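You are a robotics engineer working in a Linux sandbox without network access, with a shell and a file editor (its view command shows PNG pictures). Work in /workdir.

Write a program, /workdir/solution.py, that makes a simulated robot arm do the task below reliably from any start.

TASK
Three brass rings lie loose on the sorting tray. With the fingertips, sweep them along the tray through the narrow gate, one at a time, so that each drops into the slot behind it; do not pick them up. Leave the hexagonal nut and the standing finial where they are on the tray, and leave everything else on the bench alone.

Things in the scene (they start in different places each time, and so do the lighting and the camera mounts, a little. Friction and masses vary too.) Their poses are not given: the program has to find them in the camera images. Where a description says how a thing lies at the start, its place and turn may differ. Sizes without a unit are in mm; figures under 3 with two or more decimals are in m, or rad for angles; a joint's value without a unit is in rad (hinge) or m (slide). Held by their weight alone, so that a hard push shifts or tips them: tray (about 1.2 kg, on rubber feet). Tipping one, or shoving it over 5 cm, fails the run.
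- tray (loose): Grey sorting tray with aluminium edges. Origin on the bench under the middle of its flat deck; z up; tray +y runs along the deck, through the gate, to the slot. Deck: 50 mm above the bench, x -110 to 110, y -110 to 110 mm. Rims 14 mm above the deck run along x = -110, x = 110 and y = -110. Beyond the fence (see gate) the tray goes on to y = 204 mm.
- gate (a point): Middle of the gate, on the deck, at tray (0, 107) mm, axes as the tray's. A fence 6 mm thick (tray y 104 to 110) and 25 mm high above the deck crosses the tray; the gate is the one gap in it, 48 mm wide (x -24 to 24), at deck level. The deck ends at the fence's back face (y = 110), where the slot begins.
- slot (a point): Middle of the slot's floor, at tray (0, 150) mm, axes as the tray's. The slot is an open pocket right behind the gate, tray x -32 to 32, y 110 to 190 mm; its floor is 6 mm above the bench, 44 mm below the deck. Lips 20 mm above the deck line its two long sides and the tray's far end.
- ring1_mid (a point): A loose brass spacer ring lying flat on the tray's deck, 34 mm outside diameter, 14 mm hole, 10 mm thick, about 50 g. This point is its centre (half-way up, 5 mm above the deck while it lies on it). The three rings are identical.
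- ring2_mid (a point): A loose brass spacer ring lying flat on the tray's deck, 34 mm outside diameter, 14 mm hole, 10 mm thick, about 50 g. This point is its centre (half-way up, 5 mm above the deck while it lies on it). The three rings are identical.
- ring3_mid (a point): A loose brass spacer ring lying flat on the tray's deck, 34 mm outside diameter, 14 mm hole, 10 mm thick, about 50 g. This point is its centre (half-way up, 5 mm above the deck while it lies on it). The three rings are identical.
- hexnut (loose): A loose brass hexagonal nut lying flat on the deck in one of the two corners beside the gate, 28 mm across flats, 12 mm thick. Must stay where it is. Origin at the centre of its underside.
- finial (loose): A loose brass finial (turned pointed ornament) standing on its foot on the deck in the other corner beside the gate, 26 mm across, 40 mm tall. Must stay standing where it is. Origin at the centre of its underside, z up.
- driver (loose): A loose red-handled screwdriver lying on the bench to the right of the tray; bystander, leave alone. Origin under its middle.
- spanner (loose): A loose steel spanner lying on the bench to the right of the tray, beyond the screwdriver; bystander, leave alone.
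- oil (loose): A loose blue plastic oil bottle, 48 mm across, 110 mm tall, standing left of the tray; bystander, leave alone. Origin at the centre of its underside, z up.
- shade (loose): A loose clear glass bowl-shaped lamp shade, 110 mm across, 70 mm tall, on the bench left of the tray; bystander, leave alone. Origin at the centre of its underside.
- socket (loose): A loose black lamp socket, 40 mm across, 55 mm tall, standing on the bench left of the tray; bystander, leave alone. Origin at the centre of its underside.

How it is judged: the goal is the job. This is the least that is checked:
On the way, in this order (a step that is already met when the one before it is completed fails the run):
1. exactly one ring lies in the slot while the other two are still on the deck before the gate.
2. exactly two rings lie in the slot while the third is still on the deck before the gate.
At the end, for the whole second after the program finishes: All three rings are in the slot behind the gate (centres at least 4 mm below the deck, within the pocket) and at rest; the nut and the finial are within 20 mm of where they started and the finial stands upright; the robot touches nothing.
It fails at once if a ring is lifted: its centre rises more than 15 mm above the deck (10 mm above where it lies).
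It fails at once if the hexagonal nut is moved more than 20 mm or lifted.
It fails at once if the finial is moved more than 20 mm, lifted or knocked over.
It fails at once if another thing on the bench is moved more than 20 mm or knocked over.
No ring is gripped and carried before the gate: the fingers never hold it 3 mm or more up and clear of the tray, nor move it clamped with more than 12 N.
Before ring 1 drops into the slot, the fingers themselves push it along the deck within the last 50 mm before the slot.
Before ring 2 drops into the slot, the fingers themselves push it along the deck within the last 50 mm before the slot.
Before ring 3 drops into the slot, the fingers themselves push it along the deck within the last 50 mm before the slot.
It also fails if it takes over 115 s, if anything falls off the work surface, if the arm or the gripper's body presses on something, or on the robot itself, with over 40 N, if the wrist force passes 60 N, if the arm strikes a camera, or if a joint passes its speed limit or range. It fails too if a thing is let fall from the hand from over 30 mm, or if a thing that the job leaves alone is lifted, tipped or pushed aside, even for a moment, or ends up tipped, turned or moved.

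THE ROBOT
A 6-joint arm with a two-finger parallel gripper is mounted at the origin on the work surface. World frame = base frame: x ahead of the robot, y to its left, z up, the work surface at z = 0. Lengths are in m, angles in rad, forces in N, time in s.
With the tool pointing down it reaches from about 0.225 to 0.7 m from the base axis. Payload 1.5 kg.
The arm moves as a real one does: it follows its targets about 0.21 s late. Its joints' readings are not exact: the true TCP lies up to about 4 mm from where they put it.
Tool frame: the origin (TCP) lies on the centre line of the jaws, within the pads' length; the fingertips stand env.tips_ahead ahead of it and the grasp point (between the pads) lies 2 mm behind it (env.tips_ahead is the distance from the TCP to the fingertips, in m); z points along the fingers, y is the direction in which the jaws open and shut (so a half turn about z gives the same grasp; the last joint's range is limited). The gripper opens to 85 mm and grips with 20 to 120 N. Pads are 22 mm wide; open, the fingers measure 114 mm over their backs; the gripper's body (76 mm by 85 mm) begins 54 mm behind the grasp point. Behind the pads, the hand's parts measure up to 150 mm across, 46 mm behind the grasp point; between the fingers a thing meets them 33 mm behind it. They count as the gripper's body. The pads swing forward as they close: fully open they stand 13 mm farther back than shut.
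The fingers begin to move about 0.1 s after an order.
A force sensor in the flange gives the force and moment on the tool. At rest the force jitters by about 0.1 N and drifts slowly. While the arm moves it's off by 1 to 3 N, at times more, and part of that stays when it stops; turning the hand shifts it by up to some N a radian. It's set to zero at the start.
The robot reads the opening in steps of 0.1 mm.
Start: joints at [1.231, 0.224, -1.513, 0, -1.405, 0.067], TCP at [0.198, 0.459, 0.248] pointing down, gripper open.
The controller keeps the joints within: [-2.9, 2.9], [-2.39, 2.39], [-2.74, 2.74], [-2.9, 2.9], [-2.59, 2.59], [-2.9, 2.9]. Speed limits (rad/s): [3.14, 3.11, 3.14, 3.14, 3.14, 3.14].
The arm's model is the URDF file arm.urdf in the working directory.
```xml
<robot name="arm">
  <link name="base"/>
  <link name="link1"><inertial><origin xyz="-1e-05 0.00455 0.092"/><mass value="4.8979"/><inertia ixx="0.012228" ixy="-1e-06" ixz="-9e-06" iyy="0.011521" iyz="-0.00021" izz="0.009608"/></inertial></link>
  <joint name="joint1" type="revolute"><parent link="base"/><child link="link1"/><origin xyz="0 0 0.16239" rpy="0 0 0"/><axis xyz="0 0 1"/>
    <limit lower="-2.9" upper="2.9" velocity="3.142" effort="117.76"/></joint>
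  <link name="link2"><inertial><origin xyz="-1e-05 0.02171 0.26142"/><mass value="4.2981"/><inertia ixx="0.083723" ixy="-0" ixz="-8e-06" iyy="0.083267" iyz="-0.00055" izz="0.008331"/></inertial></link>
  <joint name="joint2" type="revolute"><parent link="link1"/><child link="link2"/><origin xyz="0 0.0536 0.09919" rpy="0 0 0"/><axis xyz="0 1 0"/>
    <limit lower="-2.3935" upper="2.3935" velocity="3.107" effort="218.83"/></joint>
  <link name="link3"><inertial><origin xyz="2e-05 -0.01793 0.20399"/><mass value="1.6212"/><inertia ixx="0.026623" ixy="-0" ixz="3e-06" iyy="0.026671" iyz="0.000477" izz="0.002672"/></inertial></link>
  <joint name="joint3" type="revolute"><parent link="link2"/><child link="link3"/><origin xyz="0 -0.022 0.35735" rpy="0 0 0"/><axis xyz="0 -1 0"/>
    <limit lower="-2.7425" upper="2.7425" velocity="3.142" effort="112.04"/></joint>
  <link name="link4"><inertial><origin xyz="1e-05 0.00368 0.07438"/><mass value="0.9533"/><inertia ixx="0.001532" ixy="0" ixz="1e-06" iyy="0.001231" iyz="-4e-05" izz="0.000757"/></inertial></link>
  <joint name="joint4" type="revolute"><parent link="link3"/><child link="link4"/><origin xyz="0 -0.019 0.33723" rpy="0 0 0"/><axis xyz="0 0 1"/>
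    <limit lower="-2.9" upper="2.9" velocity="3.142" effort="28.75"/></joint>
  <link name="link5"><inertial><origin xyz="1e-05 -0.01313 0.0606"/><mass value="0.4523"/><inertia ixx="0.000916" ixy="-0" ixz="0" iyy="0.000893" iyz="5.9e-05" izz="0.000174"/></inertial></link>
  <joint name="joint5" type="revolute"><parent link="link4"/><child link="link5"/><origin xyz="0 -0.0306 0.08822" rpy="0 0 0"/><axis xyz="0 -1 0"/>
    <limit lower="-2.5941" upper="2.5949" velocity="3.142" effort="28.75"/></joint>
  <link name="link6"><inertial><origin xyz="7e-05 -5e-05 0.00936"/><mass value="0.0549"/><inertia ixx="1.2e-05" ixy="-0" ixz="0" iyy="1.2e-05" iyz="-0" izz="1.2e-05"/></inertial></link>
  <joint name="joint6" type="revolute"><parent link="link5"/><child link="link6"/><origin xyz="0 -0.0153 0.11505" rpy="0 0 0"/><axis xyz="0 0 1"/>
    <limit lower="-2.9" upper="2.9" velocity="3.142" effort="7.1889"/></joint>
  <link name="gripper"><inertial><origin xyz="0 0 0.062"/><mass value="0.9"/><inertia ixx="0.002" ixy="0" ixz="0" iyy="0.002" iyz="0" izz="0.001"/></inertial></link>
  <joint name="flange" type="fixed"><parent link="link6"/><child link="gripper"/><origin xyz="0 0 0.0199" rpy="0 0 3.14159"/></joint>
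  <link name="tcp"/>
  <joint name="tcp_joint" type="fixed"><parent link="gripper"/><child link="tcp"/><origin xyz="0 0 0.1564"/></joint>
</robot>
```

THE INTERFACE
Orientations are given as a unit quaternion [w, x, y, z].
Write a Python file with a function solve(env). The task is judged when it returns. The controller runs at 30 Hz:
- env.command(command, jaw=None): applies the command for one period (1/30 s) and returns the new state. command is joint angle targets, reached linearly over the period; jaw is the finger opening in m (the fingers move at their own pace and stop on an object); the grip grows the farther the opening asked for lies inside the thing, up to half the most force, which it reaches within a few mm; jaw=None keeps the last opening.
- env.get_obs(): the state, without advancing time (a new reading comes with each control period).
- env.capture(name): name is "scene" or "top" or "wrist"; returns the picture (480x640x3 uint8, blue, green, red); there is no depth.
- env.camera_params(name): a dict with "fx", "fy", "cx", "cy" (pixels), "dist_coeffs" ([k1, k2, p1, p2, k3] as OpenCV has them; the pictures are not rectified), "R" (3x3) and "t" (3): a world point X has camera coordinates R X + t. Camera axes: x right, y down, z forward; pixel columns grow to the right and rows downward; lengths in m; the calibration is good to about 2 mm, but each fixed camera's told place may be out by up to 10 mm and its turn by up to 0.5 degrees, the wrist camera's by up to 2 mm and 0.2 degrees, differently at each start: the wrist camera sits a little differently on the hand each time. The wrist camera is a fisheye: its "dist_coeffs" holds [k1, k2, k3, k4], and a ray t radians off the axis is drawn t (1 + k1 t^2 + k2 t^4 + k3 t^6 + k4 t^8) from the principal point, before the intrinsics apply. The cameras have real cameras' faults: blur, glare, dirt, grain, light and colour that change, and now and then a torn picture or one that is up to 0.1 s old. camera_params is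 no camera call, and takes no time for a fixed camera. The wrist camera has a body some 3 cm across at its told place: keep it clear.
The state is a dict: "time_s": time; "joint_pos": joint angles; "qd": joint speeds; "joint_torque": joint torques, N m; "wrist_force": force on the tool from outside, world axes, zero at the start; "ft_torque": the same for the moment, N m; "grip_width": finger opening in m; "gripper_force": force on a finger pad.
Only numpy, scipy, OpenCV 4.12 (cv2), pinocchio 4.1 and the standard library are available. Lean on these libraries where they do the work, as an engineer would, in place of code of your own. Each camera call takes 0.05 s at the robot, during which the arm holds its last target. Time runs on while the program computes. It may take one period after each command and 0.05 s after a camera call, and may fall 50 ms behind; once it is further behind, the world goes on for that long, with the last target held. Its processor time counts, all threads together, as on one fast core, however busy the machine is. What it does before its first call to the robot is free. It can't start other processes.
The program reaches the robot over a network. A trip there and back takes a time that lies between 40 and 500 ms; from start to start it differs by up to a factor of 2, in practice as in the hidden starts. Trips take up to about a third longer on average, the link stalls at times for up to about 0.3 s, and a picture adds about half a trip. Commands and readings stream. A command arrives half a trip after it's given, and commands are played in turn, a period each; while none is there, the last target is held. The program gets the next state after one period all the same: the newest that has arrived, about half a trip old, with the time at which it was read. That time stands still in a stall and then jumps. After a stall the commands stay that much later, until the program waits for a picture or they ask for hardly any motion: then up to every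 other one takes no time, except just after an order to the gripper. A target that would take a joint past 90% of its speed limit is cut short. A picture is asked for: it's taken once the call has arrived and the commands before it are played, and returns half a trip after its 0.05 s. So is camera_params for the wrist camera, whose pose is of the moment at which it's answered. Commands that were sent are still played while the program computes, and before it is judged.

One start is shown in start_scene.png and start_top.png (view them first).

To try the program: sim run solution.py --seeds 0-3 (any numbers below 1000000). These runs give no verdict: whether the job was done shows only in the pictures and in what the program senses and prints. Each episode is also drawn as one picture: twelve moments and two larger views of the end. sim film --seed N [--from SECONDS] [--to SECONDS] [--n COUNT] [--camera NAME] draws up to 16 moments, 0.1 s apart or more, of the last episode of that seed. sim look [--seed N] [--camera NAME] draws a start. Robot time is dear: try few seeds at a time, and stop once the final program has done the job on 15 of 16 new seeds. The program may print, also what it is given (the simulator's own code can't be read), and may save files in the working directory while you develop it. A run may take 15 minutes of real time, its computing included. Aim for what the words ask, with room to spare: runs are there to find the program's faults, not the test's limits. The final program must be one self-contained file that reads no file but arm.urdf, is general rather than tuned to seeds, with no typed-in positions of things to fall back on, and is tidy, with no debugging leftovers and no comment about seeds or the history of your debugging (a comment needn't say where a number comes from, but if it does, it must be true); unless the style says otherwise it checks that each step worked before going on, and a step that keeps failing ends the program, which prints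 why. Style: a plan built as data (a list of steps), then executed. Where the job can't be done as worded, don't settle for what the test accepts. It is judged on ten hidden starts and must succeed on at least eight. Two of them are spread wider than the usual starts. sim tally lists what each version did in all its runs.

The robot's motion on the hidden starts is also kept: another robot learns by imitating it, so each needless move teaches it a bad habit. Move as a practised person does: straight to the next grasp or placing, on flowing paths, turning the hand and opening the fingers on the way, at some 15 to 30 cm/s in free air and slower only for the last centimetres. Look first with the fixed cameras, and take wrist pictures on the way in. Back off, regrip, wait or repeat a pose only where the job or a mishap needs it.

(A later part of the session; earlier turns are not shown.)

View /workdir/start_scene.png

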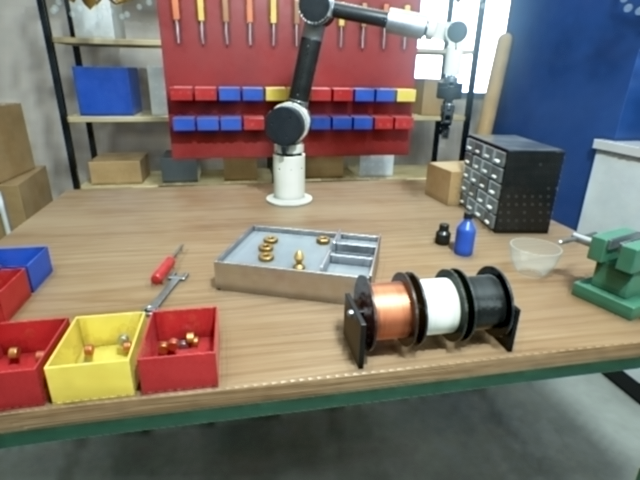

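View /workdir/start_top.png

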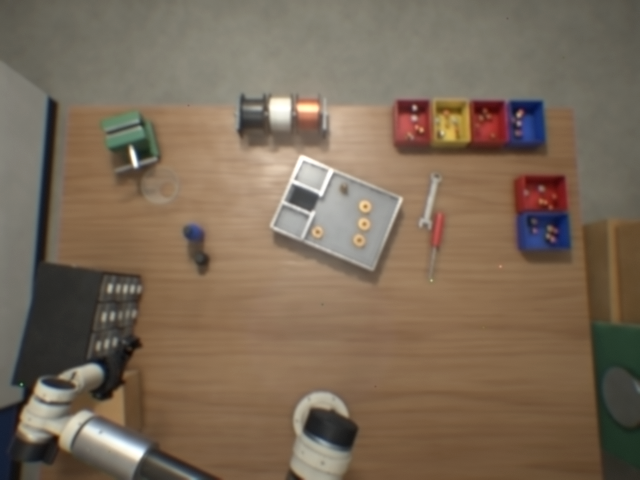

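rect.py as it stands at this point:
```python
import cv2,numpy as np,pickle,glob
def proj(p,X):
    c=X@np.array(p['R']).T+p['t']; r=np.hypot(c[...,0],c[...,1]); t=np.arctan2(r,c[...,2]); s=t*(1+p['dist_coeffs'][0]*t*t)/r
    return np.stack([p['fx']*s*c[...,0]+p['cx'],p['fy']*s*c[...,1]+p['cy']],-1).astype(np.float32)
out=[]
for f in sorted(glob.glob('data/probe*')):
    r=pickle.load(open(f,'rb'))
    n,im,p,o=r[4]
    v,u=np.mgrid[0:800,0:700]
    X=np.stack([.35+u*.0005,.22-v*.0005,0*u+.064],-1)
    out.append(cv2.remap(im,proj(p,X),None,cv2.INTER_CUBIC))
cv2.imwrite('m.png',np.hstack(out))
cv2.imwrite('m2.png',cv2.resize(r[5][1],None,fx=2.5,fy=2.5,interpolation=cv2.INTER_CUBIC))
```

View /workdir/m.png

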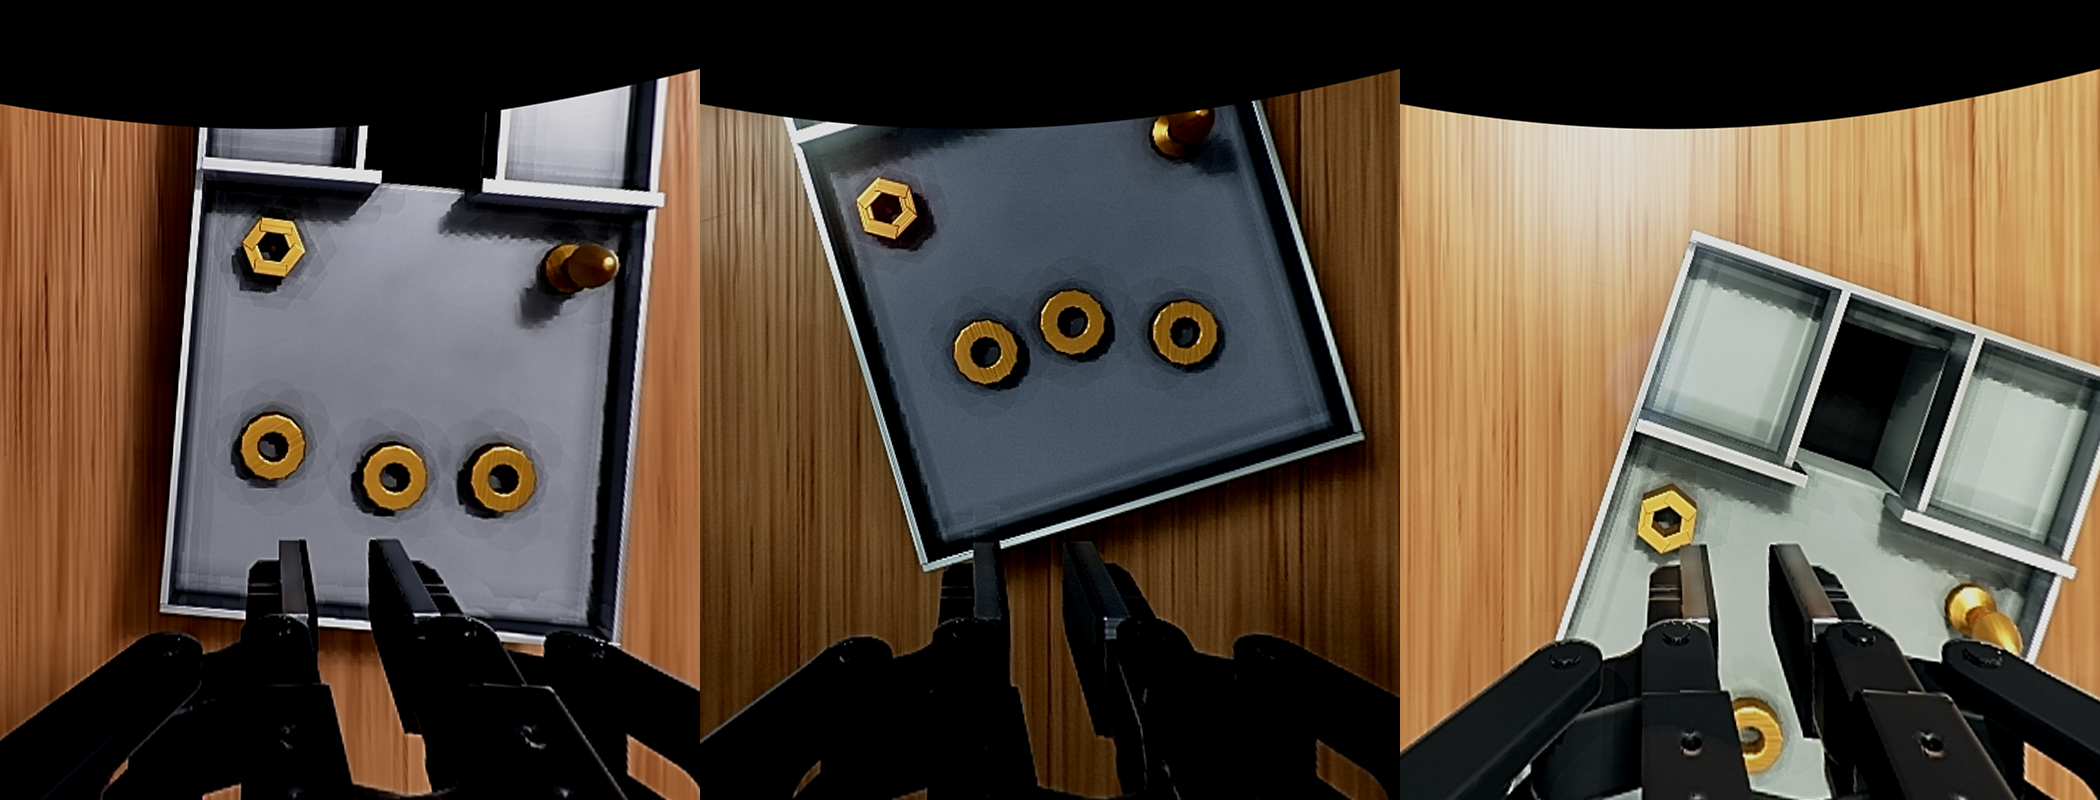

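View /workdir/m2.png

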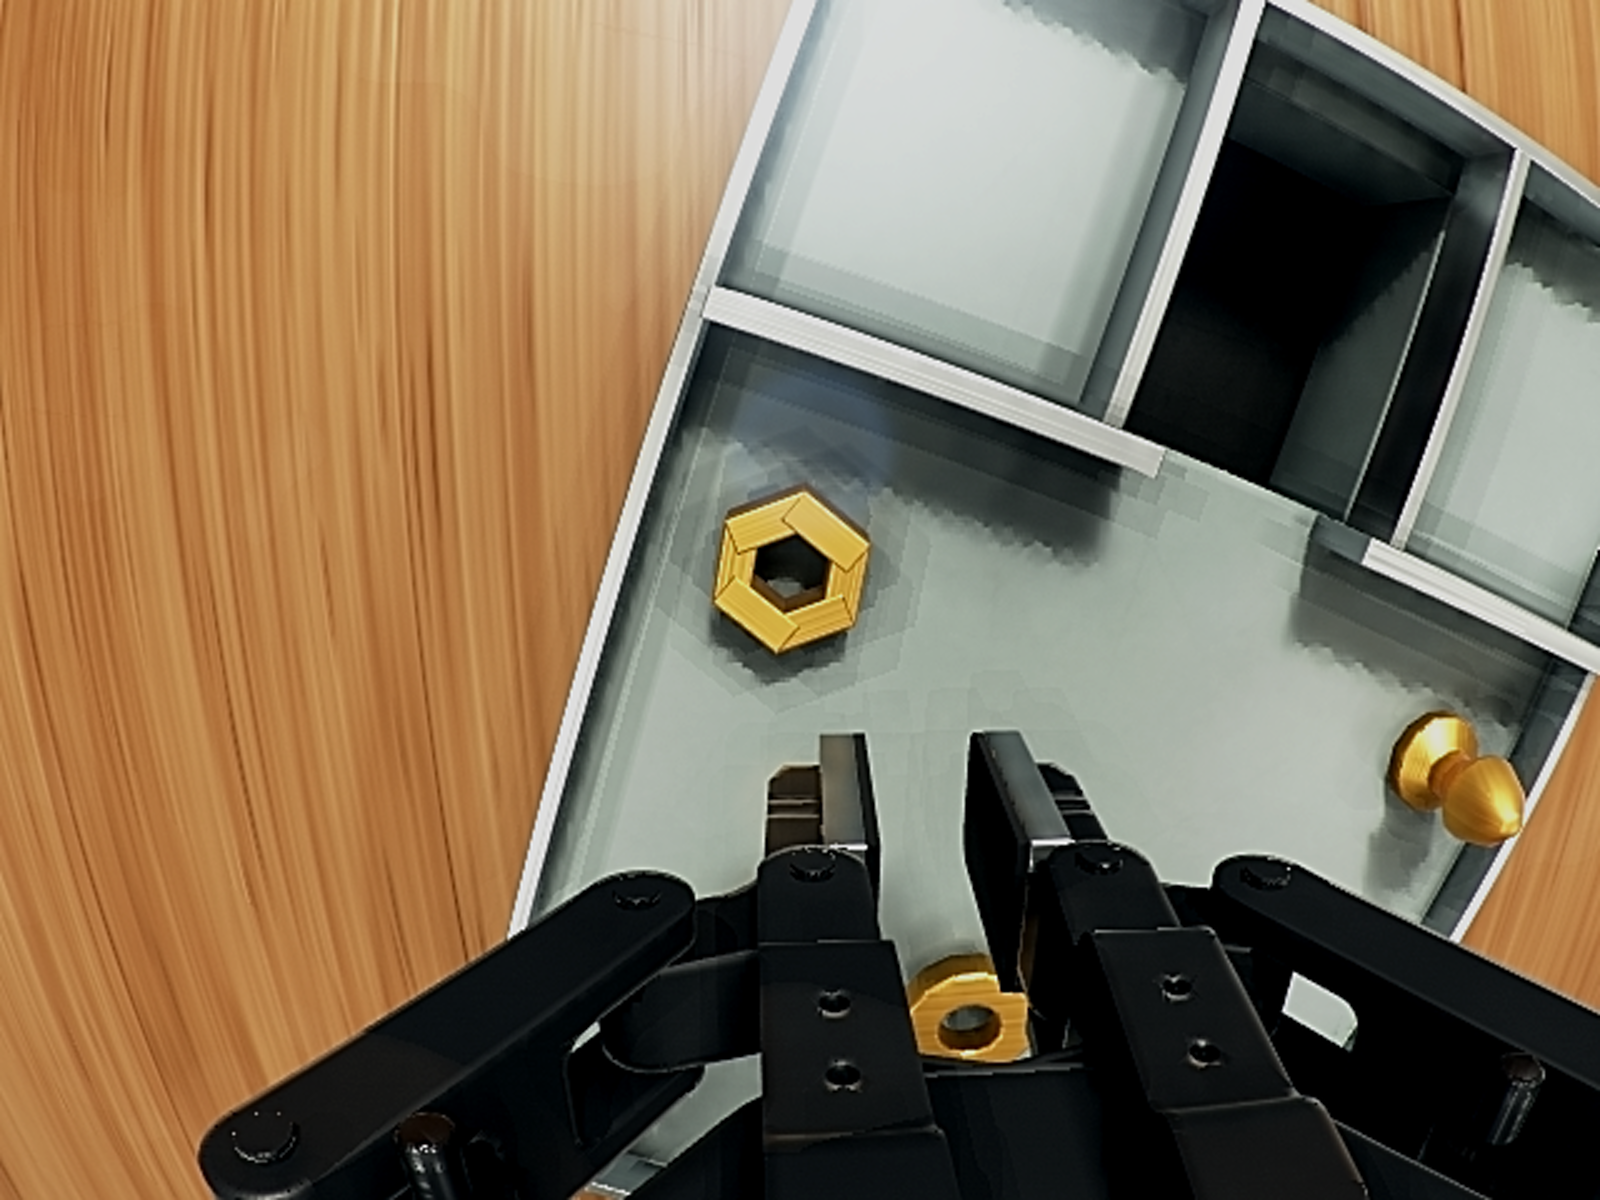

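```bash
cd /workdir; cat > part1.py <<'E'
"""Sweep three brass rings through the gate of a sorting tray, one at a time.

The top camera finds the tray roughly.  On the way in, the wrist camera fits the
tray's bright edges and finds the rings.  The slightly parted fingertips then
cradle one ring after another and push it along a curve that ends square to the
gate.  Lengths are in m, angles in rad.
"""
from dataclasses import dataclass
from typing import Callable

import cv2
import numpy as np
import pinocchio as pin
from scipy.interpolate import CubicHermiteSpline
from scipy.ndimage import gaussian_filter1d
from scipy.optimize import least_squares
from scipy.spatial.transform import Rotation

cv2.setNumThreads(1)

# The tray and its contents, in the tray's frame.
DECK_Z = 0.050
DECK_HALF = 0.110
FENCE_Y = 0.104
GATE_HALF = 0.024
SLOT_HALF, SLOT_END = 0.032, 0.190
TRAY_BOX = (-0.114, 0.114, -0.114, 0.204)
RING_R, HOLE_R, RING_H = 0.017, 0.007, 0.010
RING_COUNT = 3
KEEP_OUT_R = 0.022          # covers the nut or the finial, and the error in its place
# Bright top faces of rims, fence and lips: start (x, y), end (x, y), height, width.
STRIPS = [
    ((-0.112, -0.105), (-0.112, 0.095), 0.064, 0.004),
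    ((0.112, -0.105), (0.112, 0.095), 0.064, 0.004),
    ((-0.105, -0.112), (0.105, -0.112), 0.064, 0.004),
    ((-0.105, 0.107), (-0.040, 0.107), 0.075, 0.006),
    ((0.040, 0.107), (0.105, 0.107), 0.075, 0.006),
    ((-0.034, 0.118), (-0.034, 0.190), 0.070, 0.004),
    ((0.034, 0.118), (0.034, 0.190), 0.070, 0.004),
]


class StepFailed(Exception):
    """A step did not have the effect it should have had."""


# ---------------------------------------------------------------- geometry

def level_pose(x, y, z, yaw):
    return pin.SE3(Rotation.from_euler("z", yaw).as_matrix(), np.array([x, y, z], float))


def yaw_of(pose):
    return np.arctan2(pose.rotation[1, 0], pose.rotation[0, 0])


def transform(pose, points):
    return points @ pose.rotation.T + pose.translation


def heading(angle):
    return np.stack([np.cos(angle), np.sin(angle)], -1)


class Grid:
    """A raster over a rectangle: columns run along x and rows along y."""

    def __init__(self, box, cell):
        self.cell = cell
        self.x, self.y = np.meshgrid(np.arange(box[0], box[1] + cell / 2, cell),
                                     np.arange(box[2], box[3] + cell / 2, cell))

    def points(self, z):
        return np.stack([self.x, self.y, np.full_like(self.x, z)], -1)

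    def distance(self, xy):
        return np.hypot(self.x - xy[0], self.y - xy[1])

    def peak(self, score):
        at = np.unravel_index(np.argmax(score), score.shape)
        return np.array([self.x[at], self.y[at]]), score[at]


@dataclass
class View:
    """A picture with its calibration and the camera's pose in the world."""
    image: np.ndarray
    params: dict
    pose: pin.SE3

    def project(self, frame, points):
        """Pixels of points given in `frame` (in numpy: OpenCV is slow on whole rasters)."""
        x, y, z = np.moveaxis(transform(self.pose.actInv(frame), points), -1, 0)
        p, k = self.params, self.params["dist_coeffs"]
        if len(k) == 4:
            r = np.hypot(x, y) + 1e-12
            t = np.arctan2(r, z)
            scale = t * np.polyval([k[3], k[2], k[1], k[0], 1], t * t) / r
            u, v = x * scale, y * scale
        else:
            x, y = x / z, y / z
            r2 = x * x + y * y
            scale = np.polyval([k[4], k[1], k[0], 1], r2)
            u = x * scale + 2 * k[2] * x * y + k[3] * (r2 + 2 * x * x)
            v = y * scale + 2 * k[3] * x * y + k[2] * (r2 + 2 * y * y)
        return np.stack([p["fx"] * u + p["cx"], p["fy"] * v + p["cy"]], -1).astype(np.float32)

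    def sample(self, frame, points, image=None):
        """The picture's values at a 2-D array of points given in `frame`."""
        image = self.image if image is None else image
        return cv2.remap(image, self.project(frame, points), None, cv2.INTER_LINEAR)


def camera_pose(params):
    return pin.SE3(np.array(params["R"], float), np.array(params["t"], float)).inverse()


# -------------------------------------------------------------- perception

def warmth(image):
    """High on wood and brass, near zero on grey, whatever the brightness."""
    blue, green, red = cv2.split(image.astype(np.float32))
    return (red - blue) / (red + green + blue + 30)


def find_tray(view):
    """Rough tray pose from the top camera: a grey oblong on wood, with a dark slot."""
    bench = Grid((0.05, 0.95, -0.55, 0.55), 0.005)
    image = view.sample(pin.SE3.Identity(), bench.points(DECK_Z + RING_H),
                        cv2.GaussianBlur(view.image, (0, 0), 0.7))
    warm = warmth(image)
    warm = np.minimum(warm, np.percentile(warm, 60)).astype(np.float32)
    light = np.log(image[..., 0].astype(np.float32) + 20)
    patch = Grid((-0.21, 0.21, -0.21, 0.21), bench.cell)
    x0, x1, y0, y1 = TRAY_BOX
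    middle = (y0 + y1) / 2

    def match(yaw):
        c, s = np.cos(yaw), np.sin(yaw)
        x, y = c * patch.x + s * patch.y, c * patch.y - s * patch.x + middle
        outside = np.maximum(np.abs(x) - x1, np.abs(y - middle) - (y1 - middle))
        slot = np.maximum(np.abs(x) - SLOT_HALF,
                          np.abs(y - (DECK_HALF + SLOT_END) / 2) - (SLOT_END - DECK_HALF) / 2)
        outline = band_contrast(outside, 0.025)
        pocket = band_contrast(np.where(outside < 0, slot, 1.0), 0.030)
        grey = cv2.filter2D(warm, -1, outline) / np.ptp(np.percentile(warm, [3, 60]))
        dark = cv2.filter2D(light, -1, pocket)
        xy, score = bench.peak(np.minimum(grey, 1.2) + 0.5 * np.minimum(dark, 1.5))
        return score, yaw, xy - middle * np.array([-s, c])

    best = max((match(a) for a in np.radians(np.arange(-180, 180, 10))), key=lambda m: m[0])
    score, yaw, xy = max((match(best[1] + a) for a in np.radians(np.arange(-6, 7, 1.5))),
                         key=lambda m: m[0])
    if score < 0.6:
        raise StepFailed("the top camera does not show the tray")
    return level_pose(*xy, 0.0, yaw)


def band_contrast(distance, width):
    """Kernel: the mean of a band outside an outline less that of a band inside it."""
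    outer = (distance > 0) & (distance < width)
    inner = (distance <= 0) & (distance > -width)
    return (outer / outer.sum() - inner / inner.sum()).astype(np.float32)


def strip_samples():
    """Points along the middles of the strips, with normals, widths and strip numbers."""
    rows = []
    for number, (a, b, z, width) in enumerate(STRIPS):
        along = np.subtract(b, a)
        length = np.linalg.norm(along)
        for xy in np.linspace(a, b, int(length / 0.004)):
            rows.append([*xy, z, along[1] / length, -along[0] / length, 0, width, number])
    rows = np.array(rows)
    return rows[:, :3], rows[:, 3:6], rows[:, 6], rows[:, 7].astype(int)


def fit_tray(view, guess):
    """Exact tray pose from a wrist picture, by fitting the bright strips."""
    points, normals, widths, numbers = strip_samples()
    white = np.sqrt(view.image.min(axis=2).astype(np.float32))
    ridges = cv2.morphologyEx(white, cv2.MORPH_TOPHAT, np.ones((15, 15), np.uint8))
    ridges = cv2.GaussianBlur(np.minimum(ridges, 4.0), (0, 0), 2.0)

    shifts = Grid((-0.034, 0.034, -0.034, 0.034), 0.002).points(0.0).reshape(-1, 3)
    trials = []
    for turn in np.radians(np.arange(-5, 5.1, 1.0)):
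        turned = guess * level_pose(0, 0, 0, turn)
        score = view.sample(turned, shifts[:, None] + points[::3], ridges).sum(axis=1)
        trials.append((score.max(), turned * level_pose(*shifts[np.argmax(score)], 0)))
    tray = max(trials, key=lambda t: t[0])[1]

    for reach in (0.005, 0.002, 0.0015):
        step = 0.0002
        offsets = np.arange(-reach, reach + step / 2, step)

        def rise(side):
            """Step in brightness onto the strip, at one of its two edges."""
            inner, outer = (view.sample(tray, points[:, None] + normals[:, None] * (
                offsets + side * (widths[:, None] / 2 + d))[..., None], white)
                for d in (-0.0006, 0.0006))
            return gaussian_filter1d(inner - outer, 1.5, axis=1)

        left, right = np.maximum(rise(-1), 0), np.maximum(rise(1), 0)
        strength = np.sqrt(left * right)
        seen = strength.max(axis=1) > 0.6
        if seen.sum() < 60:
            raise StepFailed("the wrist camera does not show the tray's edges")
        weight = np.maximum(strength - 0.7 * strength.max(axis=1, keepdims=True), 0)[seen]
        found = points[seen] + normals[seen] * (weight @ offsets / weight.sum(axis=1))[:, None]
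        eye = tray.actInv(view.pose.translation)

        def misses(change):
            back = level_pose(*change).inverse()
            origin = back.act(eye)
            rays = transform(back, found) - origin
            hits = origin + rays * ((points[seen, 2] - origin[2]) / rays[:, 2])[:, None]
            return ((hits - points[seen]) * normals[seen]).sum(axis=1)

        fit = least_squares(misses, np.zeros(4), loss="cauchy", f_scale=0.0004, x_scale=0.01)
        tray = tray * level_pose(*fit.x)

    support = np.bincount(numbers[seen][np.abs(fit.fun) < 0.0007], minlength=len(STRIPS))
    fit_tray.dbg = (support, np.bincount(numbers), [round(1e3*np.median(fit.fun[numbers[seen]==i]),2) if (numbers[seen]==i).any() else None for i in range(len(STRIPS))])
    if min(support[0], support[1]) < 15 or support[3] + support[4] < 12 or abs(tray.translation[2]) > 0.012:
        raise StepFailed("the tray's edges do not fit the wrist picture")
    return tray


DECK = Grid((-0.108, 0.108, -0.108, 0.120), 0.001)


def brass_map(view, tray):
    """How brass-like the plane of the rings' tops looks, from 0 to 1, over DECK."""
    warm = warmth(view.sample(tray, DECK.points(DECK_Z + RING_H)))
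    warm -= np.median(warm)
    return np.clip((warm - 0.05) / 0.15, 0, 1)


def find_ornaments(view, tray):
    """Places of the nut and the finial: the brass nearest each corner beside the gate."""
    mask = cv2.morphologyEx((brass_map(view, tray) > 0.5).astype(np.uint8), cv2.MORPH_OPEN,
                            np.ones((3, 3), np.uint8))
    mask[(np.abs(DECK.x) > 0.102) | (DECK.y > FENCE_Y)] = 0
    count, labels, stats, _ = cv2.connectedComponentsWithStats(mask)
    blobs = [np.array([DECK.x[labels == i].mean(), DECK.y[labels == i].mean()])
             for i in range(1, count) if stats[i, cv2.CC_STAT_AREA] > 150]
    places = []
    for side in (-1, 1):
        corner = np.array([side * DECK_HALF, FENCE_Y])
        near = [b for b in blobs if np.linalg.norm(b - corner) < 0.09]
        if not near:
            raise StepFailed("the nut or the finial is not to be seen")
        places.append(min(near, key=lambda b: np.linalg.norm(b - corner)))
    return places


def find_rings(view, tray, ornaments):
    """Centres of the rings that lie on the deck."""
    radius = Grid((-0.022, 0.022, -0.022, 0.022), DECK.cell).distance((0, 0))
    metal = (radius > HOLE_R) & (radius < RING_R - 0.0005)
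    around = (radius < 0.021) & ~metal
    kernel = (metal / metal.sum() - around / around.sum()).astype(np.float32)
    image = view.sample(tray, DECK.points(DECK_Z + RING_H)).astype(np.float32)
    score = cv2.filter2D(brass_map(view, tray), -1, kernel, borderType=cv2.BORDER_CONSTANT)
    # A ring's lit top locates it better than its outline, which includes the shaded side.
    shine = cv2.filter2D(image[..., 2] - image[..., 0], -1, kernel)
    for place in ornaments:
        score[DECK.distance(place) < KEEP_OUT_R] = 0
    rings = []
    find_rings.dbg = []
    while True:
        xy, quality = DECK.peak(score)
        find_rings.dbg.append(round(float(quality),2))
        if quality < 0.4:
            return rings
        gap = DECK.distance(xy)
        rings.append(DECK.peak(np.where(gap < 0.004, shine, -np.inf))[0])
        score[gap < 1.6 * RING_R] = 0
E
cat > t1.py <<'E'
from part1 import *
import pickle,glob,time
for f in sorted(glob.glob('data/probe*')):
    r=pickle.load(open(f,'rb'))
    V=[View(im,p,camera_pose(p)) for n,im,p,o in r]
    t=time.process_time(); g=find_tray(V[0]); print('top',g.translation,np.degrees(yaw_of(g)),time.process_time()-t)
    for v in V[4:6]:
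        t=time.process_time()
        try:
            g2=fit_tray(v,g); print(g2.translation.round(4),np.degrees(yaw_of(g2)),fit_tray.dbg,time.process_time()-t)
            o=find_ornaments(v,g2); print(o,find_rings(v,g2,o),find_rings.dbg)
        except StepFailed as e: print(e,fit_tray.dbg)
E
python3 t1.py
```

```text
top [0.54568694 0.01520717 0.        ] -5.5 1.8549235999999998
[0.5531 0.02   0.0032] -4.706049219602626 (array([50, 50, 24, 16, 15,  4,  7]), array([50, 50, 52, 16, 16, 18, 18]), [np.float64(-0.04), np.float64(0.04), np.float64(-0.1), np.float64(0.28), np.float64(-0.06), np.float64(0.03), np.float64(-0.02)]) 0.3223714910000002
[array([-0.07262331,  0.07127872]), array([0.08083133, 0.07370415])] [array([-0.002, -0.039]), array([-0.064, -0.029]), array([ 0.052, -0.035])] [0.85, 0.82, 0.77, 0.11]
the tray's edges do not fit the wrist picture (array([36, 26, 40,  0,  0,  0,  0]), array([50, 50, 52, 16, 16, 18, 18]), [np.float64(0.0), np.float64(-0.01), np.float64(-0.01), None, None, None, None])
top [0.52815673 0.09196629 0.        ] 17.0 1.424255724
the tray's edges do not fit the wrist picture (array([50, 41, 49,  4,  0,  0,  0]), array([50, 50, 52, 16, 16, 18, 18]), [np.float64(-0.01), np.float64(0.01), np.float64(-0.02), np.float64(0.33), None, None, None])
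the tray's edges do not fit the wrist picture (array([33, 12, 51,  0,  0,  0,  0]), array([50, 50, 52, 16, 16, 18, 18]), [np.float64(0.02), np.float64(0.0), np.float64(0.01), None, None, None, None])
top [ 0.54572129 -0.12267456  0.        ] -18.5 1.5628083880000005
the tray's edges do not fit the wrist picture (array([28, 12,  0, 16, 16, 18, 18]), array([50, 50, 52, 16, 16, 18, 18]), [np.float64(0.06), np.float64(0.36), np.float64(-1.35), np.float64(-0.13), np.float64(0.18), np.float64(-0.12), np.float64(-0.13)])
[ 0.5381 -0.1262  0.0024] -18.554059318102578 (array([33, 16,  0, 16, 15, 18, 18]), array([50, 50, 52, 16, 16, 18, 18]), [np.float64(0.08), np.float64(0.27), np.float64(-1.48), np.float64(-0.15), np.float64(0.18), np.float64(-0.15), np.float64(-0.22)]) 0.3046012030000007
[array([-0.0797057 ,  0.06206013]), array([0.08411876, 0.06588934])] [array([-0.006, -0.027])] [0.53, 0.12]
```

```bash
cd /workdir; python3 - <<'E'
s=open('part1.py').read()
a=s.index('def find_tray'); b=s.index('def band_contrast')
s=s[:a]+'''def find_tray(view):
    """Rough tray pose from the top camera: a grey oblong on wood, with a dark slot."""
    smooth = cv2.GaussianBlur(view.image, (0, 0), 1.0)
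    _, half_width, near_end, far_end = TRAY_BOX
    middle = (near_end + far_end) / 2

    def search(box, cell, yaws):
        bench, patch = Grid(box, cell), Grid((-0.22, 0.22, -0.22, 0.22), cell)
        image = view.sample(pin.SE3.Identity(), bench.points(DECK_Z + RING_H), smooth)
        warm = warmth(image)
        grey, wood = np.percentile(warm, [3, 75])
        warm = (np.minimum(warm, wood) / max(wood - grey, 0.05)).astype(np.float32)
        light = np.log(image[..., 0].astype(np.float32) + 20)
        matches = []
        for yaw in yaws:
            c, s = np.cos(yaw), np.sin(yaw)
            x, y = c * patch.x + s * patch.y, c * patch.y - s * patch.x + middle
            edge = np.maximum(np.abs(x) - half_width, np.maximum(y - far_end, near_end - y))
            slot = np.maximum(np.abs(x) - SLOT_HALF, np.maximum(y - SLOT_END, DECK_HALF - y))
            outline = cv2.filter2D(warm, -1, band_contrast(edge, 0.025))
            pocket = cv2.filter2D(light, -1, band_contrast(np.where(edge < 0, slot, 1.0), 0.030))
            matches.append((*bench.peak(outline + 0.4 * np.minimum(pocket, 1.2)), yaw))
        return max(matches, key=lambda m: m[1])

    (x, y), _, yaw = search((0.10, 0.90, -0.50, 0.50), 0.011, np.radians(np.arange(-180, 180, 10)))
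    (x, y), score, yaw = search((x - 0.22, x + 0.22, y - 0.22, y + 0.22), 0.0055,
                                yaw + np.radians(np.arange(-8, 9, 2)))
    find_tray.dbg = score
    if score < 0.5:
        raise StepFailed("the top camera does not show the tray")
    return level_pose(x, y, 0.0, yaw) * level_pose(0, -middle, 0, 0)


'''+s[b:]
s=s.replace('''# Bright top faces''','''
# The hand as a pusher: its x axis, the camera's side, leads; the ring sits between the pads' edges.
JAW = 0.018
PAD_HALF = 0.011
CRADLE = PAD_HALF + np.sqrt(RING_R ** 2 - (JAW / 2) ** 2)   # from the TCP to the ring's centre
FINGER_DISCS = np.array([(x, side * (JAW / 2 + y)) for side in (-1, 1)
                         for x, y in ((-0.006, 0.004), (0.006, 0.004), (0.0, 0.009))])
FINGER_DISC_R = 0.006
RUN_UP = 0.009              # the gap between fingers and ring on landing
SQUARE_Y = 0.092            # from here on a ring runs square to the gate
RELEASE_Y = 0.118           # a ring's centre is pushed this far, well over the deck's end

# Heights of the fingertips above the deck.
PUSH_HEIGHT, HOP_HEIGHT, SURVEY_HEIGHT = 0.0045, 0.035, 0.160
SURVEY_XY = (-0.010, -0.030)

PERIOD = 1 / 30
FREE_SPEED, PUSH_SPEED, LANDING_SPEED = 0.28, 0.10, 0.07
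ACCELERATION, TURN_SPEED = 0.7, 1.2
SETTLE_PERIODS = 9          # the arm's lag, and the age that a picture may have
FORCE_LIMIT = 15.0
JOINT_LIMITS = np.array([2.9, 2.39, 2.74, 2.9, 2.59, 2.9]) - 0.03

# Bright top faces''')
s=s.replace("# Bright top faces of rims, fence and lips:","# Bright top faces of the tray's rims, fence and lips:")
open('part1.py','w').write(s)
E
cat > part2.py <<'E'


def slot_brass(view, tray):
    """Map of the brass that shows inside the slot."""
    slot = Grid((-SLOT_HALF, SLOT_HALF, DECK_HALF, SLOT_END), 0.001)
    return warmth(view.sample(tray, slot.points(DECK_Z - 0.025))) > 0.15


# ---------------------------------------------------------------- planning
# A path is an array of rows (x, y, z, yaw, speed limit) of the fingertips.

def curve(start, start_tangent, end, end_tangent, count=80):
    """A cubic between two points; returns its points and its tangents."""
    spline = CubicHermiteSpline([0, 1], [start, end], [start_tangent, end_tangent])
    s = np.linspace(0, 1, count)
    return spline(s), spline(s, 1)


def clearance(points, radius, discs):
    """Least room between discs of one radius at `points` and the deck's walls or other discs."""
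    x, y = np.abs(points[..., 0]), points[..., 1]
    fence = np.hypot(np.maximum(GATE_HALF - x, 0), np.maximum(FENCE_Y - y, 0))
    room = min(DECK_HALF - x.max(), DECK_HALF + y.min(), fence.min())
    for centre, size in discs:
        room = min(room, np.linalg.norm(points - centre, axis=-1).min() - size)
    return room - radius


@dataclass
class Sweep:
    """One ring's way to the slot, in the tray's frame."""
    ring: int
    path: np.ndarray
    brushes_ring: bool
    cost: float


def plan_sweep(rings, ornaments, reachable):
    """Choose the ring and the curve that are shortest and keep clear of everything else."""
    square, keep_out = np.array([0.0, SQUARE_Y]), [(p, KEEP_OUT_R) for p in ornaments]
    sweeps = []
    for index, ring in enumerate(rings):
        others = [(r, RING_R) for i, r in enumerate(rings) if i != index]
        target = square + (0, max(0.0, ring[1] + 0.012 - SQUARE_Y))
        span = np.linalg.norm(target - ring)
        direct = np.arctan2(*(target - ring)[::-1])
        for turn in np.radians([0, 8, -8, 16, -16, 25, -25, 35, -35, 50, -50]):
            ahead = heading(direct + turn)
            track, tangents = curve(ring, span * ahead, target, (0, 0.8 * span))
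            track = np.vstack([ring - RUN_UP * ahead, track, (0, max(RELEASE_Y, target[1] + 0.002))])
            yaw = np.pad(np.unwrap(np.arctan2(tangents[:, 1], tangents[:, 0])), 1, mode="edge")
            tips = track - CRADLE * heading(yaw)
            fingers = (tips[:, None] + FINGER_DISCS[:, :1] * heading(yaw)[:, None]
                       + FINGER_DISCS[:, 1:] * heading(yaw + np.pi / 2)[:, None])
            fixed = min(clearance(track[1:], RING_R, keep_out) + 0.002,
                        clearance(fingers, FINGER_DISC_R, keep_out))
            landing = clearance(fingers[0], FINGER_DISC_R, others)
            if min(fixed, landing) < 0.002:
                continue
            loose = min([np.linalg.norm(track[1:] - r, axis=-1).min() - 2 * RING_R for r, _ in others]
                        + [np.linalg.norm(fingers - r, axis=-1).min() - RING_R - FINGER_DISC_R
                           for r, _ in others] + [1.0])
            cost = (span + 0.03 * np.abs(np.diff(yaw)).sum() + 20 * max(0.005 - loose, 0)
                    + 20 * max(0.005 - min(fixed, landing), 0))
            path = np.column_stack([tips, np.full_like(yaw, DECK_Z + PUSH_HEIGHT), yaw,
                                    np.full_like(yaw, PUSH_SPEED)])
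            sweeps.append(Sweep(index, path, loose < 0.002, cost))
    for sweep in sorted(sweeps, key=lambda s: s.cost):
        if reachable(sweep.path[::9]):
            return sweep
    raise StepFailed("no ring has a clear way to the gate")


def free_path(start, start_tangent, end, end_tangent):
    """A flowing move through the air between two poses (x, y, z, yaw)."""
    turn = (end[3] - start[3] + np.pi) % (2 * np.pi) - np.pi
    rows, _ = curve(np.append(start[:3], end[3] - turn), np.append(start_tangent, 0),
                    end[:4], np.append(end_tangent, 0))
    return np.column_stack([rows, np.full(len(rows), FREE_SPEED)])


def approach_path(start, sweep):
    """From anywhere above the deck, over the other rings and down behind the ring to be pushed."""
    end = sweep.path[0]
    low = start[2] < DECK_Z + HOP_HEIGHT
    rise = 4 * HOP_HEIGHT
    path = free_path(start, (0, 0, rise) if low else np.append(end[:2] - start[:2], 0) * 1.5,
                     end, (0, 0, -rise))
    path[:, 4] = np.minimum(FREE_SPEED, LANDING_SPEED + 6 * np.linalg.norm(path[:, :3] - end[:3], axis=1))
    return path


def timed(path):
    """Poses along a path, one for each control period, starting and ending at rest."""
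    metric = np.array([1, 1, 1, FREE_SPEED / TURN_SPEED / 2])
    arc = np.append(0, np.cumsum(np.linalg.norm(np.diff(path[:, :4], axis=0) * metric, axis=1)))
    s, ds = np.linspace(0, max(arc[-1], 1e-6), max(int(arc[-1] / 0.0005), 8), retstep=True)
    rows = np.column_stack([np.interp(s, arc, column) for column in path.T])
    slope = np.gradient(gaussian_filter1d(rows[:, :4], 2, axis=0, mode="nearest"), ds, axis=0)
    bend = np.linalg.norm(np.gradient(slope[:, :3], ds, axis=0), axis=1)
    limit = np.minimum.reduce([rows[:, 4], np.sqrt(ACCELERATION / (bend + 1e-6)),
                               TURN_SPEED / (np.abs(slope[:, 3]) + 1e-6)]) ** 2
    limit[[0, -1]] = 0
    ramp = 2 * ACCELERATION * s
    speed = np.sqrt(np.maximum(0, np.minimum(
        np.minimum.accumulate(limit - ramp) + ramp,
        np.minimum.accumulate((limit + ramp)[::-1])[::-1] - ramp)))
    times = np.append(0, np.cumsum(2 * ds / (speed[1:] + speed[:-1])))
    ticks = np.arange(-PERIOD, times[-1] + 3 * PERIOD, PERIOD)
    progress = gaussian_filter1d(np.interp(ticks, times, s), 1.0, mode="nearest")
    return np.column_stack([np.interp(progress, s, column) for column in rows.T[:4]])


# ------------------------------------------------------------------- robot

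class Robot:
    """The arm with its fingers pointing down, and the cameras."""

    def __init__(self, env):
        self.env = env
        self.model = pin.buildModelFromUrdf("arm.urdf")
        self.data = self.model.createData()
        self.tcp = self.model.getFrameId("tcp")
        self.state = env.get_obs()
        self.target = np.array(self.state["joint_pos"])
        self.wrist_params = env.camera_params("wrist")
        self.mount = self.tcp_pose(self.target).actInv(camera_pose(self.wrist_params))

    def tcp_pose(self, joints):
        pin.framesForwardKinematics(self.model, self.data, joints)
        return self.data.oMf[self.tcp].copy()

    def tips(self, frame):
        """The fingertips' commanded pose (x, y, z, yaw) in `frame`."""
        pose = frame.actInv(self.tcp_pose(self.target))
        return np.append(pose.act(np.array([0, 0, self.env.tips_ahead])), yaw_of(pose))

    def joints_for(self, frame, tips, joints):
        """Joint angles near `joints` that put the fingertips at a pose, or None."""
        down = pin.SE3(np.diag([1.0, -1.0, -1.0]), np.array([0, 0, self.env.tips_ahead]))
        goal = frame * level_pose(*tips[:4]) * down
        for _ in range(30):
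            error = pin.log6(self.tcp_pose(joints).actInv(goal)).vector
            if np.abs(error).max() < 1e-5:
                return joints if np.all(np.abs(joints) < JOINT_LIMITS) else None
            jacobian = pin.computeFrameJacobian(self.model, self.data, joints, self.tcp)
            change = np.linalg.solve(jacobian, error)
            joints = joints + change / max(1.0, np.abs(change).max() / 0.4)
        return None

    def reachable(self, frame, poses):
        return all(self.joints_for(frame, pose, self.target) is not None for pose in poses)

    def follow(self, frame, path):
        """Run along a path; on meeting something hard, go back the last stretch and give up."""
        rest = np.array(self.state["wrist_force"])
        sent = [self.target]
        for pose in timed(path):
            joints = self.joints_for(frame, pose, self.target)
            if joints is None:
                raise StepFailed("the path leaves the arm's reach")
            self.command(joints)
            sent.append(joints)
            force = np.linalg.norm(self.state["wrist_force"] - rest)
            if force > FORCE_LIMIT:
                for joints in sent[:-25:-1]:
                    self.command(joints)
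                raise StepFailed(f"the hand met {force:.0f} N on its way")

    def command(self, joints):
        self.target = joints
        self.state = self.env.command(joints, jaw=JAW)

    def top_view(self):
        params = self.env.camera_params("top")
        return View(self.env.capture("top"), params, camera_pose(params))

    def wrist_view(self):
        for _ in range(SETTLE_PERIODS):
            self.command(self.target)
        return View(self.env.capture("wrist"), self.wrist_params, self.tcp_pose(self.target) * self.mount)


# --------------------------------------------------------------------- job

class Job:
    """What is known of the scene, and the actions that the plan is made of."""

    def __init__(self, env):
        self.robot = Robot(env)
        self.tray = None
        self.ornaments = None
        self.rings = None       # those on the deck; None while their places are in doubt
        self.brass = None       # how the slot looked after the last sweep

    def locate_tray(self):
        self.tray = find_tray(self.robot.top_view())

    def rise_over_deck(self):
        start = self.robot.tips(self.tray)
        end = np.array([*SURVEY_XY, DECK_Z + SURVEY_HEIGHT, np.pi / 2])
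        way = end[:3] - start[:3]
        if np.linalg.norm(way) > 0.003:
            low = start[2] < DECK_Z + HOP_HEIGHT
            self.robot.follow(self.tray, free_path(start, (0, 0, way[2]) if low else way, end, way))

    def look_at_deck(self):
        self.rise_over_deck()
        view = self.robot.wrist_view()
        self.tray = fit_tray(view, self.tray)
        self.ornaments = self.ornaments or find_ornaments(view, self.tray)
        self.rings = find_rings(view, self.tray, self.ornaments)
        print("DBG", self.tray.translation.round(4), round(np.degrees(yaw_of(self.tray)), 2), fit_tray.dbg[0], np.round(self.ornaments, 3).tolist(), np.round(self.rings, 3).tolist(), find_rings.dbg, find_tray.dbg)

    def survey(self):
        self.look_at_deck()
        if len(self.rings) != RING_COUNT:
            raise StepFailed(f"{len(self.rings)} rings are to be seen on the deck")

    def sweep(self, remaining):
        """Push one ring into the slot, so that `remaining` stay on the deck."""
        if self.rings is None:
            self.look_at_deck()
        if len(self.rings) <= remaining:
            return
        rings, self.rings = self.rings, None
        sweep = plan_sweep(rings, self.ornaments, lambda poses: self.robot.reachable(self.tray, poses))
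        print("DBG", sweep.ring, sweep.cost, sweep.brushes_ring, self.robot.state["time_s"])
        approach = approach_path(self.robot.tips(self.tray), sweep)
        self.robot.follow(self.tray, np.vstack([approach, sweep.path[1:]]))
        view = self.robot.wrist_view()
        print("DBG", slot_brass(view, self.tray).sum())
        if not sweep.brushes_ring:
            self.rings = rings[:sweep.ring] + rings[sweep.ring + 1:]

    def withdraw(self):
        self.look_at_deck()
        if self.rings:
            raise StepFailed("a ring is still on the deck")


@dataclass
class Step:
    name: str
    action: Callable
    arguments: tuple = ()
    tries: int = 3


PLAN = [
    Step("find the tray", Job.locate_tray),
    Step("survey the deck", Job.survey),
    Step("sweep the first ring", Job.sweep, (2,)),
    Step("sweep the second ring", Job.sweep, (1,)),
    Step("sweep the third ring", Job.sweep, (0,)),
    Step("withdraw and check the deck", Job.withdraw),
]


def solve(env):
    job = Job(env)
    for step in PLAN:
        for attempt in range(1, step.tries + 1):
            try:
                step.action(job, *step.arguments)
                break
            except StepFailed as reason:
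                print(f"{step.name}, try {attempt}: {reason}")
        else:
            print(f"Stopped: could not {step.name}.")
            return
    print("Done: all three rings are in the slot.")
E
cat > devtail.py <<'E'


import pickle, os
_solve = solve
def solve(env):
    rec=[]; log=[]
    wv, tv, cm = Robot.wrist_view, Robot.top_view, Robot.command
    jobs=[]
    ji=Job.__init__
    def init(s,e): ji(s,e); jobs.append(s)
    Job.__init__=init
    def w(s):
        v=wv(s); rec.append(('wrist',v.image,v.params,v.pose.homogeneous,jobs[0].tray.homogeneous)); return v
    def t(s):
        v=tv(s); rec.append(('top',v.image,v.params,v.pose.homogeneous,None)); return v
    def c(s,j):
        cm(s,j); log.append(np.r_[s.state['time_s'],j,s.state['joint_pos'],s.state['wrist_force'],s.state['grip_width'],s.state['gripper_force']])
    Robot.wrist_view, Robot.top_view, Robot.command = w,t,c
    try:
        _solve(env)
        if TOUCH:
            j=jobs[0]; r=j.robot
            for xy in ((0,-0.06),(0,0.08)):
                r.follow(j.tray, free_path(r.tips(j.tray),(0,0,0.02),np.array([*xy,DECK_Z+.005,np.pi/2]),(0,0,-0.05)))
                for _ in range(20): r.command(r.target)
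                f0=np.array(r.state['wrist_force']); z=DECK_Z+.005; out=[]
                while z>DECK_Z-.005:
                    z-=0.00007; r.command(r.joints_for(j.tray,[*xy,z,np.pi/2],r.target))
                    zm=j.tray.actInv(r.tcp_pose(np.array(r.state['joint_pos']))).translation[2]-env.tips_ahead-DECK_Z
                    if r.state['wrist_force'][2]-f0[2]>1.5: break
                print('TOUCH',xy,'meas z mm',round(zm*1e3,2),'cmd',round((z-DECK_Z)*1e3,2))
                pk=0
                for _ in range(15): r.command(r.target); pk=max(pk,r.state['wrist_force'][2]-f0[2])
                print('peak',pk)
            j.rise_over_deck()
    finally:
        x,y=jobs[0].tray.translation[:2]
        name=f'data/run_{int(x*1e3)}_{int(y*1e3)}.pkl'; print(name)
        pickle.dump((rec,np.array(log),jobs[0].tray.homogeneous),open(name,'wb'))
E
cat part1.py part2.py > solution.py; python3 t1.py | grep top
cat > t2.py <<'E'
from solution import *
import time
rings=[np.array(r) for r in ([-0.002, -0.039],[-0.064, -0.029],[ 0.052, -0.035])]
orn=[np.array([-.072,.071]),np.array([.08,.073])]
st=np.array([-.01,-.03,.21,np.pi/2])
while rings:
    t=time.process_time(); s=plan_sweep(rings,orn,lambda p:True); P=timed(np.vstack([approach_path(st,s),s.path[1:]])); print(time.process_time()-t,s.ring,s.cost,s.brushes_ring,len(P)/30)
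    v=np.linalg.norm(np.diff(P[:,:3],axis=0),axis=1)*30
    print(np.c_[P[1:,:3]*1e3,np.degrees(P[1:,3]),v*1e3][::4].round(0).astype(int).T)
    st=s.path[-1,:4]; rings.pop(s.ring)
E
python3 -c "
import numpy as np; np.set_printoptions(linewidth=200); exec(open('t2.py').read())"
```

```text
top [0.54629622 0.01624651 0.        ] -6.000000000000001 0.5577356470000001
top [0.53190576 0.08970246 0.        ] 18.0 0.5234981840000001
top [ 0.54259424 -0.12479754  0.        ] -18.0 0.5206410729999997
0.020294126999999884 0 0.131702184745115 False 2.8666666666666667
[[-10  -9  -7  -5  -4  -3  -3  -3  -2  -2  -2  -2  -2  -1  -1  -1   0   0   0   0   0   0]
 [-30 -36 -46 -56 -65 -71 -73 -73 -66 -53 -40 -26 -13   0  14  27  40  54  67  80  91  93]
 [210 207 192 163 127  92  68  56  54  54  54  54  54  54  54  54  54  54  54  54  54  54]
 [ 90  90  90  90  89  89  89  89  89  89  89  89  89  89  89  89  89  90  90  90  90  90]
 [  5  81 175 263 280 241 149  59  85 100 100 100 100 100 100 100 100 100 100 100  53   1]]
0.013193481000000062 1 0.15308092642557752 False 3.3666666666666667
[[  0   0   5  16  30  44  58  66  69  67  61  54  47  40  34  28  22  16  12   7   4   1   0   0   0]
 [ 93  91  81  56  24  -8 -38 -58 -65 -61 -50 -38 -27 -16  -4   7  18  29  39  48  57  64  73  86  92]
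 [ 55  61  74  85  89  88  82  70  57  54  54  54  54  54  54  54  54  54  54  54  54  54  54  54  54]
 [ 90  90  92  97 103 109 115 119 120 120 120 120 119 118 116 114 112 109 106 102  97  92  90  90  90]
 [  5  81 165 247 264 264 240 158  75  69 100 100  99  98  97  95  93  89  83  75  66  54  91  93  17]]
0.006868421000000069 0 0.15593084195567536 False 3.466666666666667
[[  0  -1  -6 -19 -36 -53 -69 -80 -84 -82 -75 -67 -59 -51 -43 -36 -29 -22 -16 -11  -7  -3  -1   0   0   0]
 [ 93  92  81  58  29  -1 -30 -50 -57 -54 -44 -33 -22 -12  -1   9  19  29  38  46  53  60  65  75  87  92]
 [ 55  61  74  84  89  88  82  71  58  54  54  54  54  54  54  54  54  54  54  54  54  54  54  54  54  54]
 [ 90  90  87  82  75  68  61  56  54  54  54  54  55  55  57  59  61  64  68  73  78  83  89  90  90  90]
 [  5  81 164 242 258 258 242 163  82  64 100 100  99  98  97  95  91  85  78  69  60  53  40  94  88  11]]
```

```bash
cd /workdir; python3 - <<'E'
s=open('part1.py').read()
s=s.replace("import CubicHermiteSpline","import BPoly").replace("SQUARE_Y = 0.092 ","SQUARE_Y = 0.100 ")
open('part1.py','w').write(s)
s=open('part2.py').read()
a=s.index('def curve'); b=s.index('def clearance')
s=s[:a]+'''def curve(start, end):
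    """A polynomial between two lists (point, derivatives...); returns its points and tangents."""
    spline = BPoly.from_derivatives([0, 1], [np.array(start, float), np.array(end, float)])
    s = np.linspace(0, 1, 80)
    return spline(s), spline(s, 1)


'''+s[b:]
s=s.replace("curve(ring, span * ahead, target, (0, 0.8 * span))","curve([ring, span * ahead], [target, (0, span), (0, 0)])")
s=s.replace("""curve(np.append(start[:3], end[3] - turn), np.append(start_tangent, 0),
                    end[:4], np.append(end_tangent, 0))""","""curve([np.append(start[:3], end[3] - turn), np.append(start_tangent, 0)],
                    [end[:4], np.append(end_tangent, 0)])""")
open('part2.py','w').write(s)
E
cat > mk.sh <<'E'
cat part1.py part2.py > solution.py; (cat solution.py; echo "TOUCH=${1:-0}"; cat devtail.py) > dev.py
E
sh mk.sh 1; python3 -c "
import numpy as np; np.set_printoptions(linewidth=200); exec(open('t2.py').read())" && sim run dev.py --seeds 1-2
```

```text
0.023686646000000033 0 0.14003933724979648 False 2.8666666666666667
[[-10  -9  -7  -5  -4  -3  -3  -2  -2  -2  -2  -2  -1  -1  -1   0   0   0   0   0   0   0]
 [-30 -36 -46 -56 -65 -71 -73 -73 -66 -53 -40 -26 -13   0  14  27  40  54  67  80  91  93]
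 [210 207 192 163 127  92  68  56  54  54  54  54  54  54  54  54  54  54  54  54  54  54]
 [ 90  90  90  90  89  89  89  89  89  89  89  89  89  89  89  89  90  90  90  90  90  90]
 [  5  81 175 263 280 241 149  59  85 100 100 100 100 100 100 100 100 100 100 100  53   1]]
0.012562911999999926 1 0.1646656657413032 False 3.4
[[  0   1   5  17  31  45  59  69  73  70  63  55  47  39  32  25  20  14  10   6   3   1   0   0   0   0]
 [ 93  92  81  57  27  -4 -34 -55 -62 -59 -50 -39 -29 -20 -11  -2   7  15  25  34  45  56  69  82  92  93]
 [ 55  61  74  84  89  89  82  71  58  54  54  54  54  54  54  54  54  54  54  54  54  54  54  54  54  54]
 [ 90  90  93  98 106 113 120 125 127 127 128 127 125 123 119 116 112 107 103  99  95  92  90  90  90  90]
 [  5  81 163 241 256 256 241 164  83  63  99  99  94  89  85  81  78  76  76  79  83  90  98  99  41   0]]
0.006232019000000033 0 0.17073035254211633 False 3.566666666666667
[[  0  -1  -6 -19 -36 -53 -69 -80 -83 -81 -77 -72 -64 -55 -46 -38 -31 -24 -18 -13  -9  -5  -2   0   0   0   0]
 [ 93  92  81  58  28  -2 -31 -50 -57 -54 -46 -37 -27 -18  -9  -1   6  13  20  27  35  43  53  65  78  89  93]
 [ 55  61  74  84  89  88  82  70  58  54  54  54  54  54  54  54  54  54  54  54  54  54  54  54  54  54  54]
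 [ 90  90  87  82  75  68  62  57  56  56  53  49  47  48  50  53  58  62  67  72  77  82  86  89  90  90  90]
 [  5  81 164 243 259 259 241 162  80  64  61  86  99  98  91  82  75  69  66  65  67  71  79  92 100  71   3]]
seed 1: ran (33.82 s, 0.25 s of it while the program computed)
  peaks (forces smoothed over 0.04 s; joint_speed as a share of its limit): {'wrist_N': 15.63, 'joint_speed': 0.38}
  printed:
    DBG [0.5386 0.077  0.0023] 17.08 [50 50 28 16 15  6  6] [[-0.079, 0.065], [0.074, 0.06]] [[-0.053, -0.018], [-0.007, -0.017], [0.046, -0.039]] [0.8, 0.79, 0.78, 0.1] 0.9663671
    DBG 1 0.12449115513053073 False 3.5167
    DBG 929
    DBG 0 0.15194548860369753 False 7.1583
    DBG 1472
    DBG 0 0.16442205616195954 False 11.35
    DBG 1865
    DBG [0.5385 0.077  0.0039] 17.08 [50 50 28 16 16  2  3] [[-0.079, 0.065], [0.074, 0.06]] [] [0.09] 0.9663671
    Done: all three rings are in the slot.
    TOUCH (0, -0.06) meas z mm -2.15 cmd -3.4
    peak 9.741547261999258
    TOUCH (0, 0.08) meas z mm -2.16 cmd -3.33
    peak 10.548199139891407
    data/run_538_77.pkl
seed 2: ran (33.81 s, 0.42 s of it while the program computed)
  peaks (forces smoothed over 0.04 s; joint_speed as a share of its limit): {'wrist_N': 11.32, 'joint_speed': 0.43}
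  printed:
    DBG [ 0.5393 -0.1286  0.0014] -18.61 [50 50 40 16 16  5  6] [[-0.079, 0.061], [0.084, 0.067]] [[-0.053, -0.022], [-0.005, -0.029], [0.053, -0.024]] [0.75, 0.7, 0.69, 0.09] 1.0598494
    DBG 1 0.1318553003403058 False 4.2583
    DBG 919
    DBG 0 0.15500127421747648 False 8.0083
    DBG 1499
    DBG 0 0.15655415511667506 False 12.2
    DBG 1818
    DBG [ 0.5382 -0.1275  0.0032] -18.66 [50 50 39 16 16  2  3] [[-0.079, 0.061], [0.084, 0.067]] [] [0.09] 1.0598494
    Done: all three rings are in the slot.
    TOUCH (0, -0.06) meas z mm -1.49 cmd -2.63
    peak 10.04992099054897
    TOUCH (0, 0.08) meas z mm -1.46 cmd -2.63
    peak 9.526762120652169
    data/run_538_-127.pkl
seed 1 drawn, picture: /workdir/pics/film_5_1.png
seed 2 drawn, picture: /workdir/pics/film_5_2.png
2 run
```

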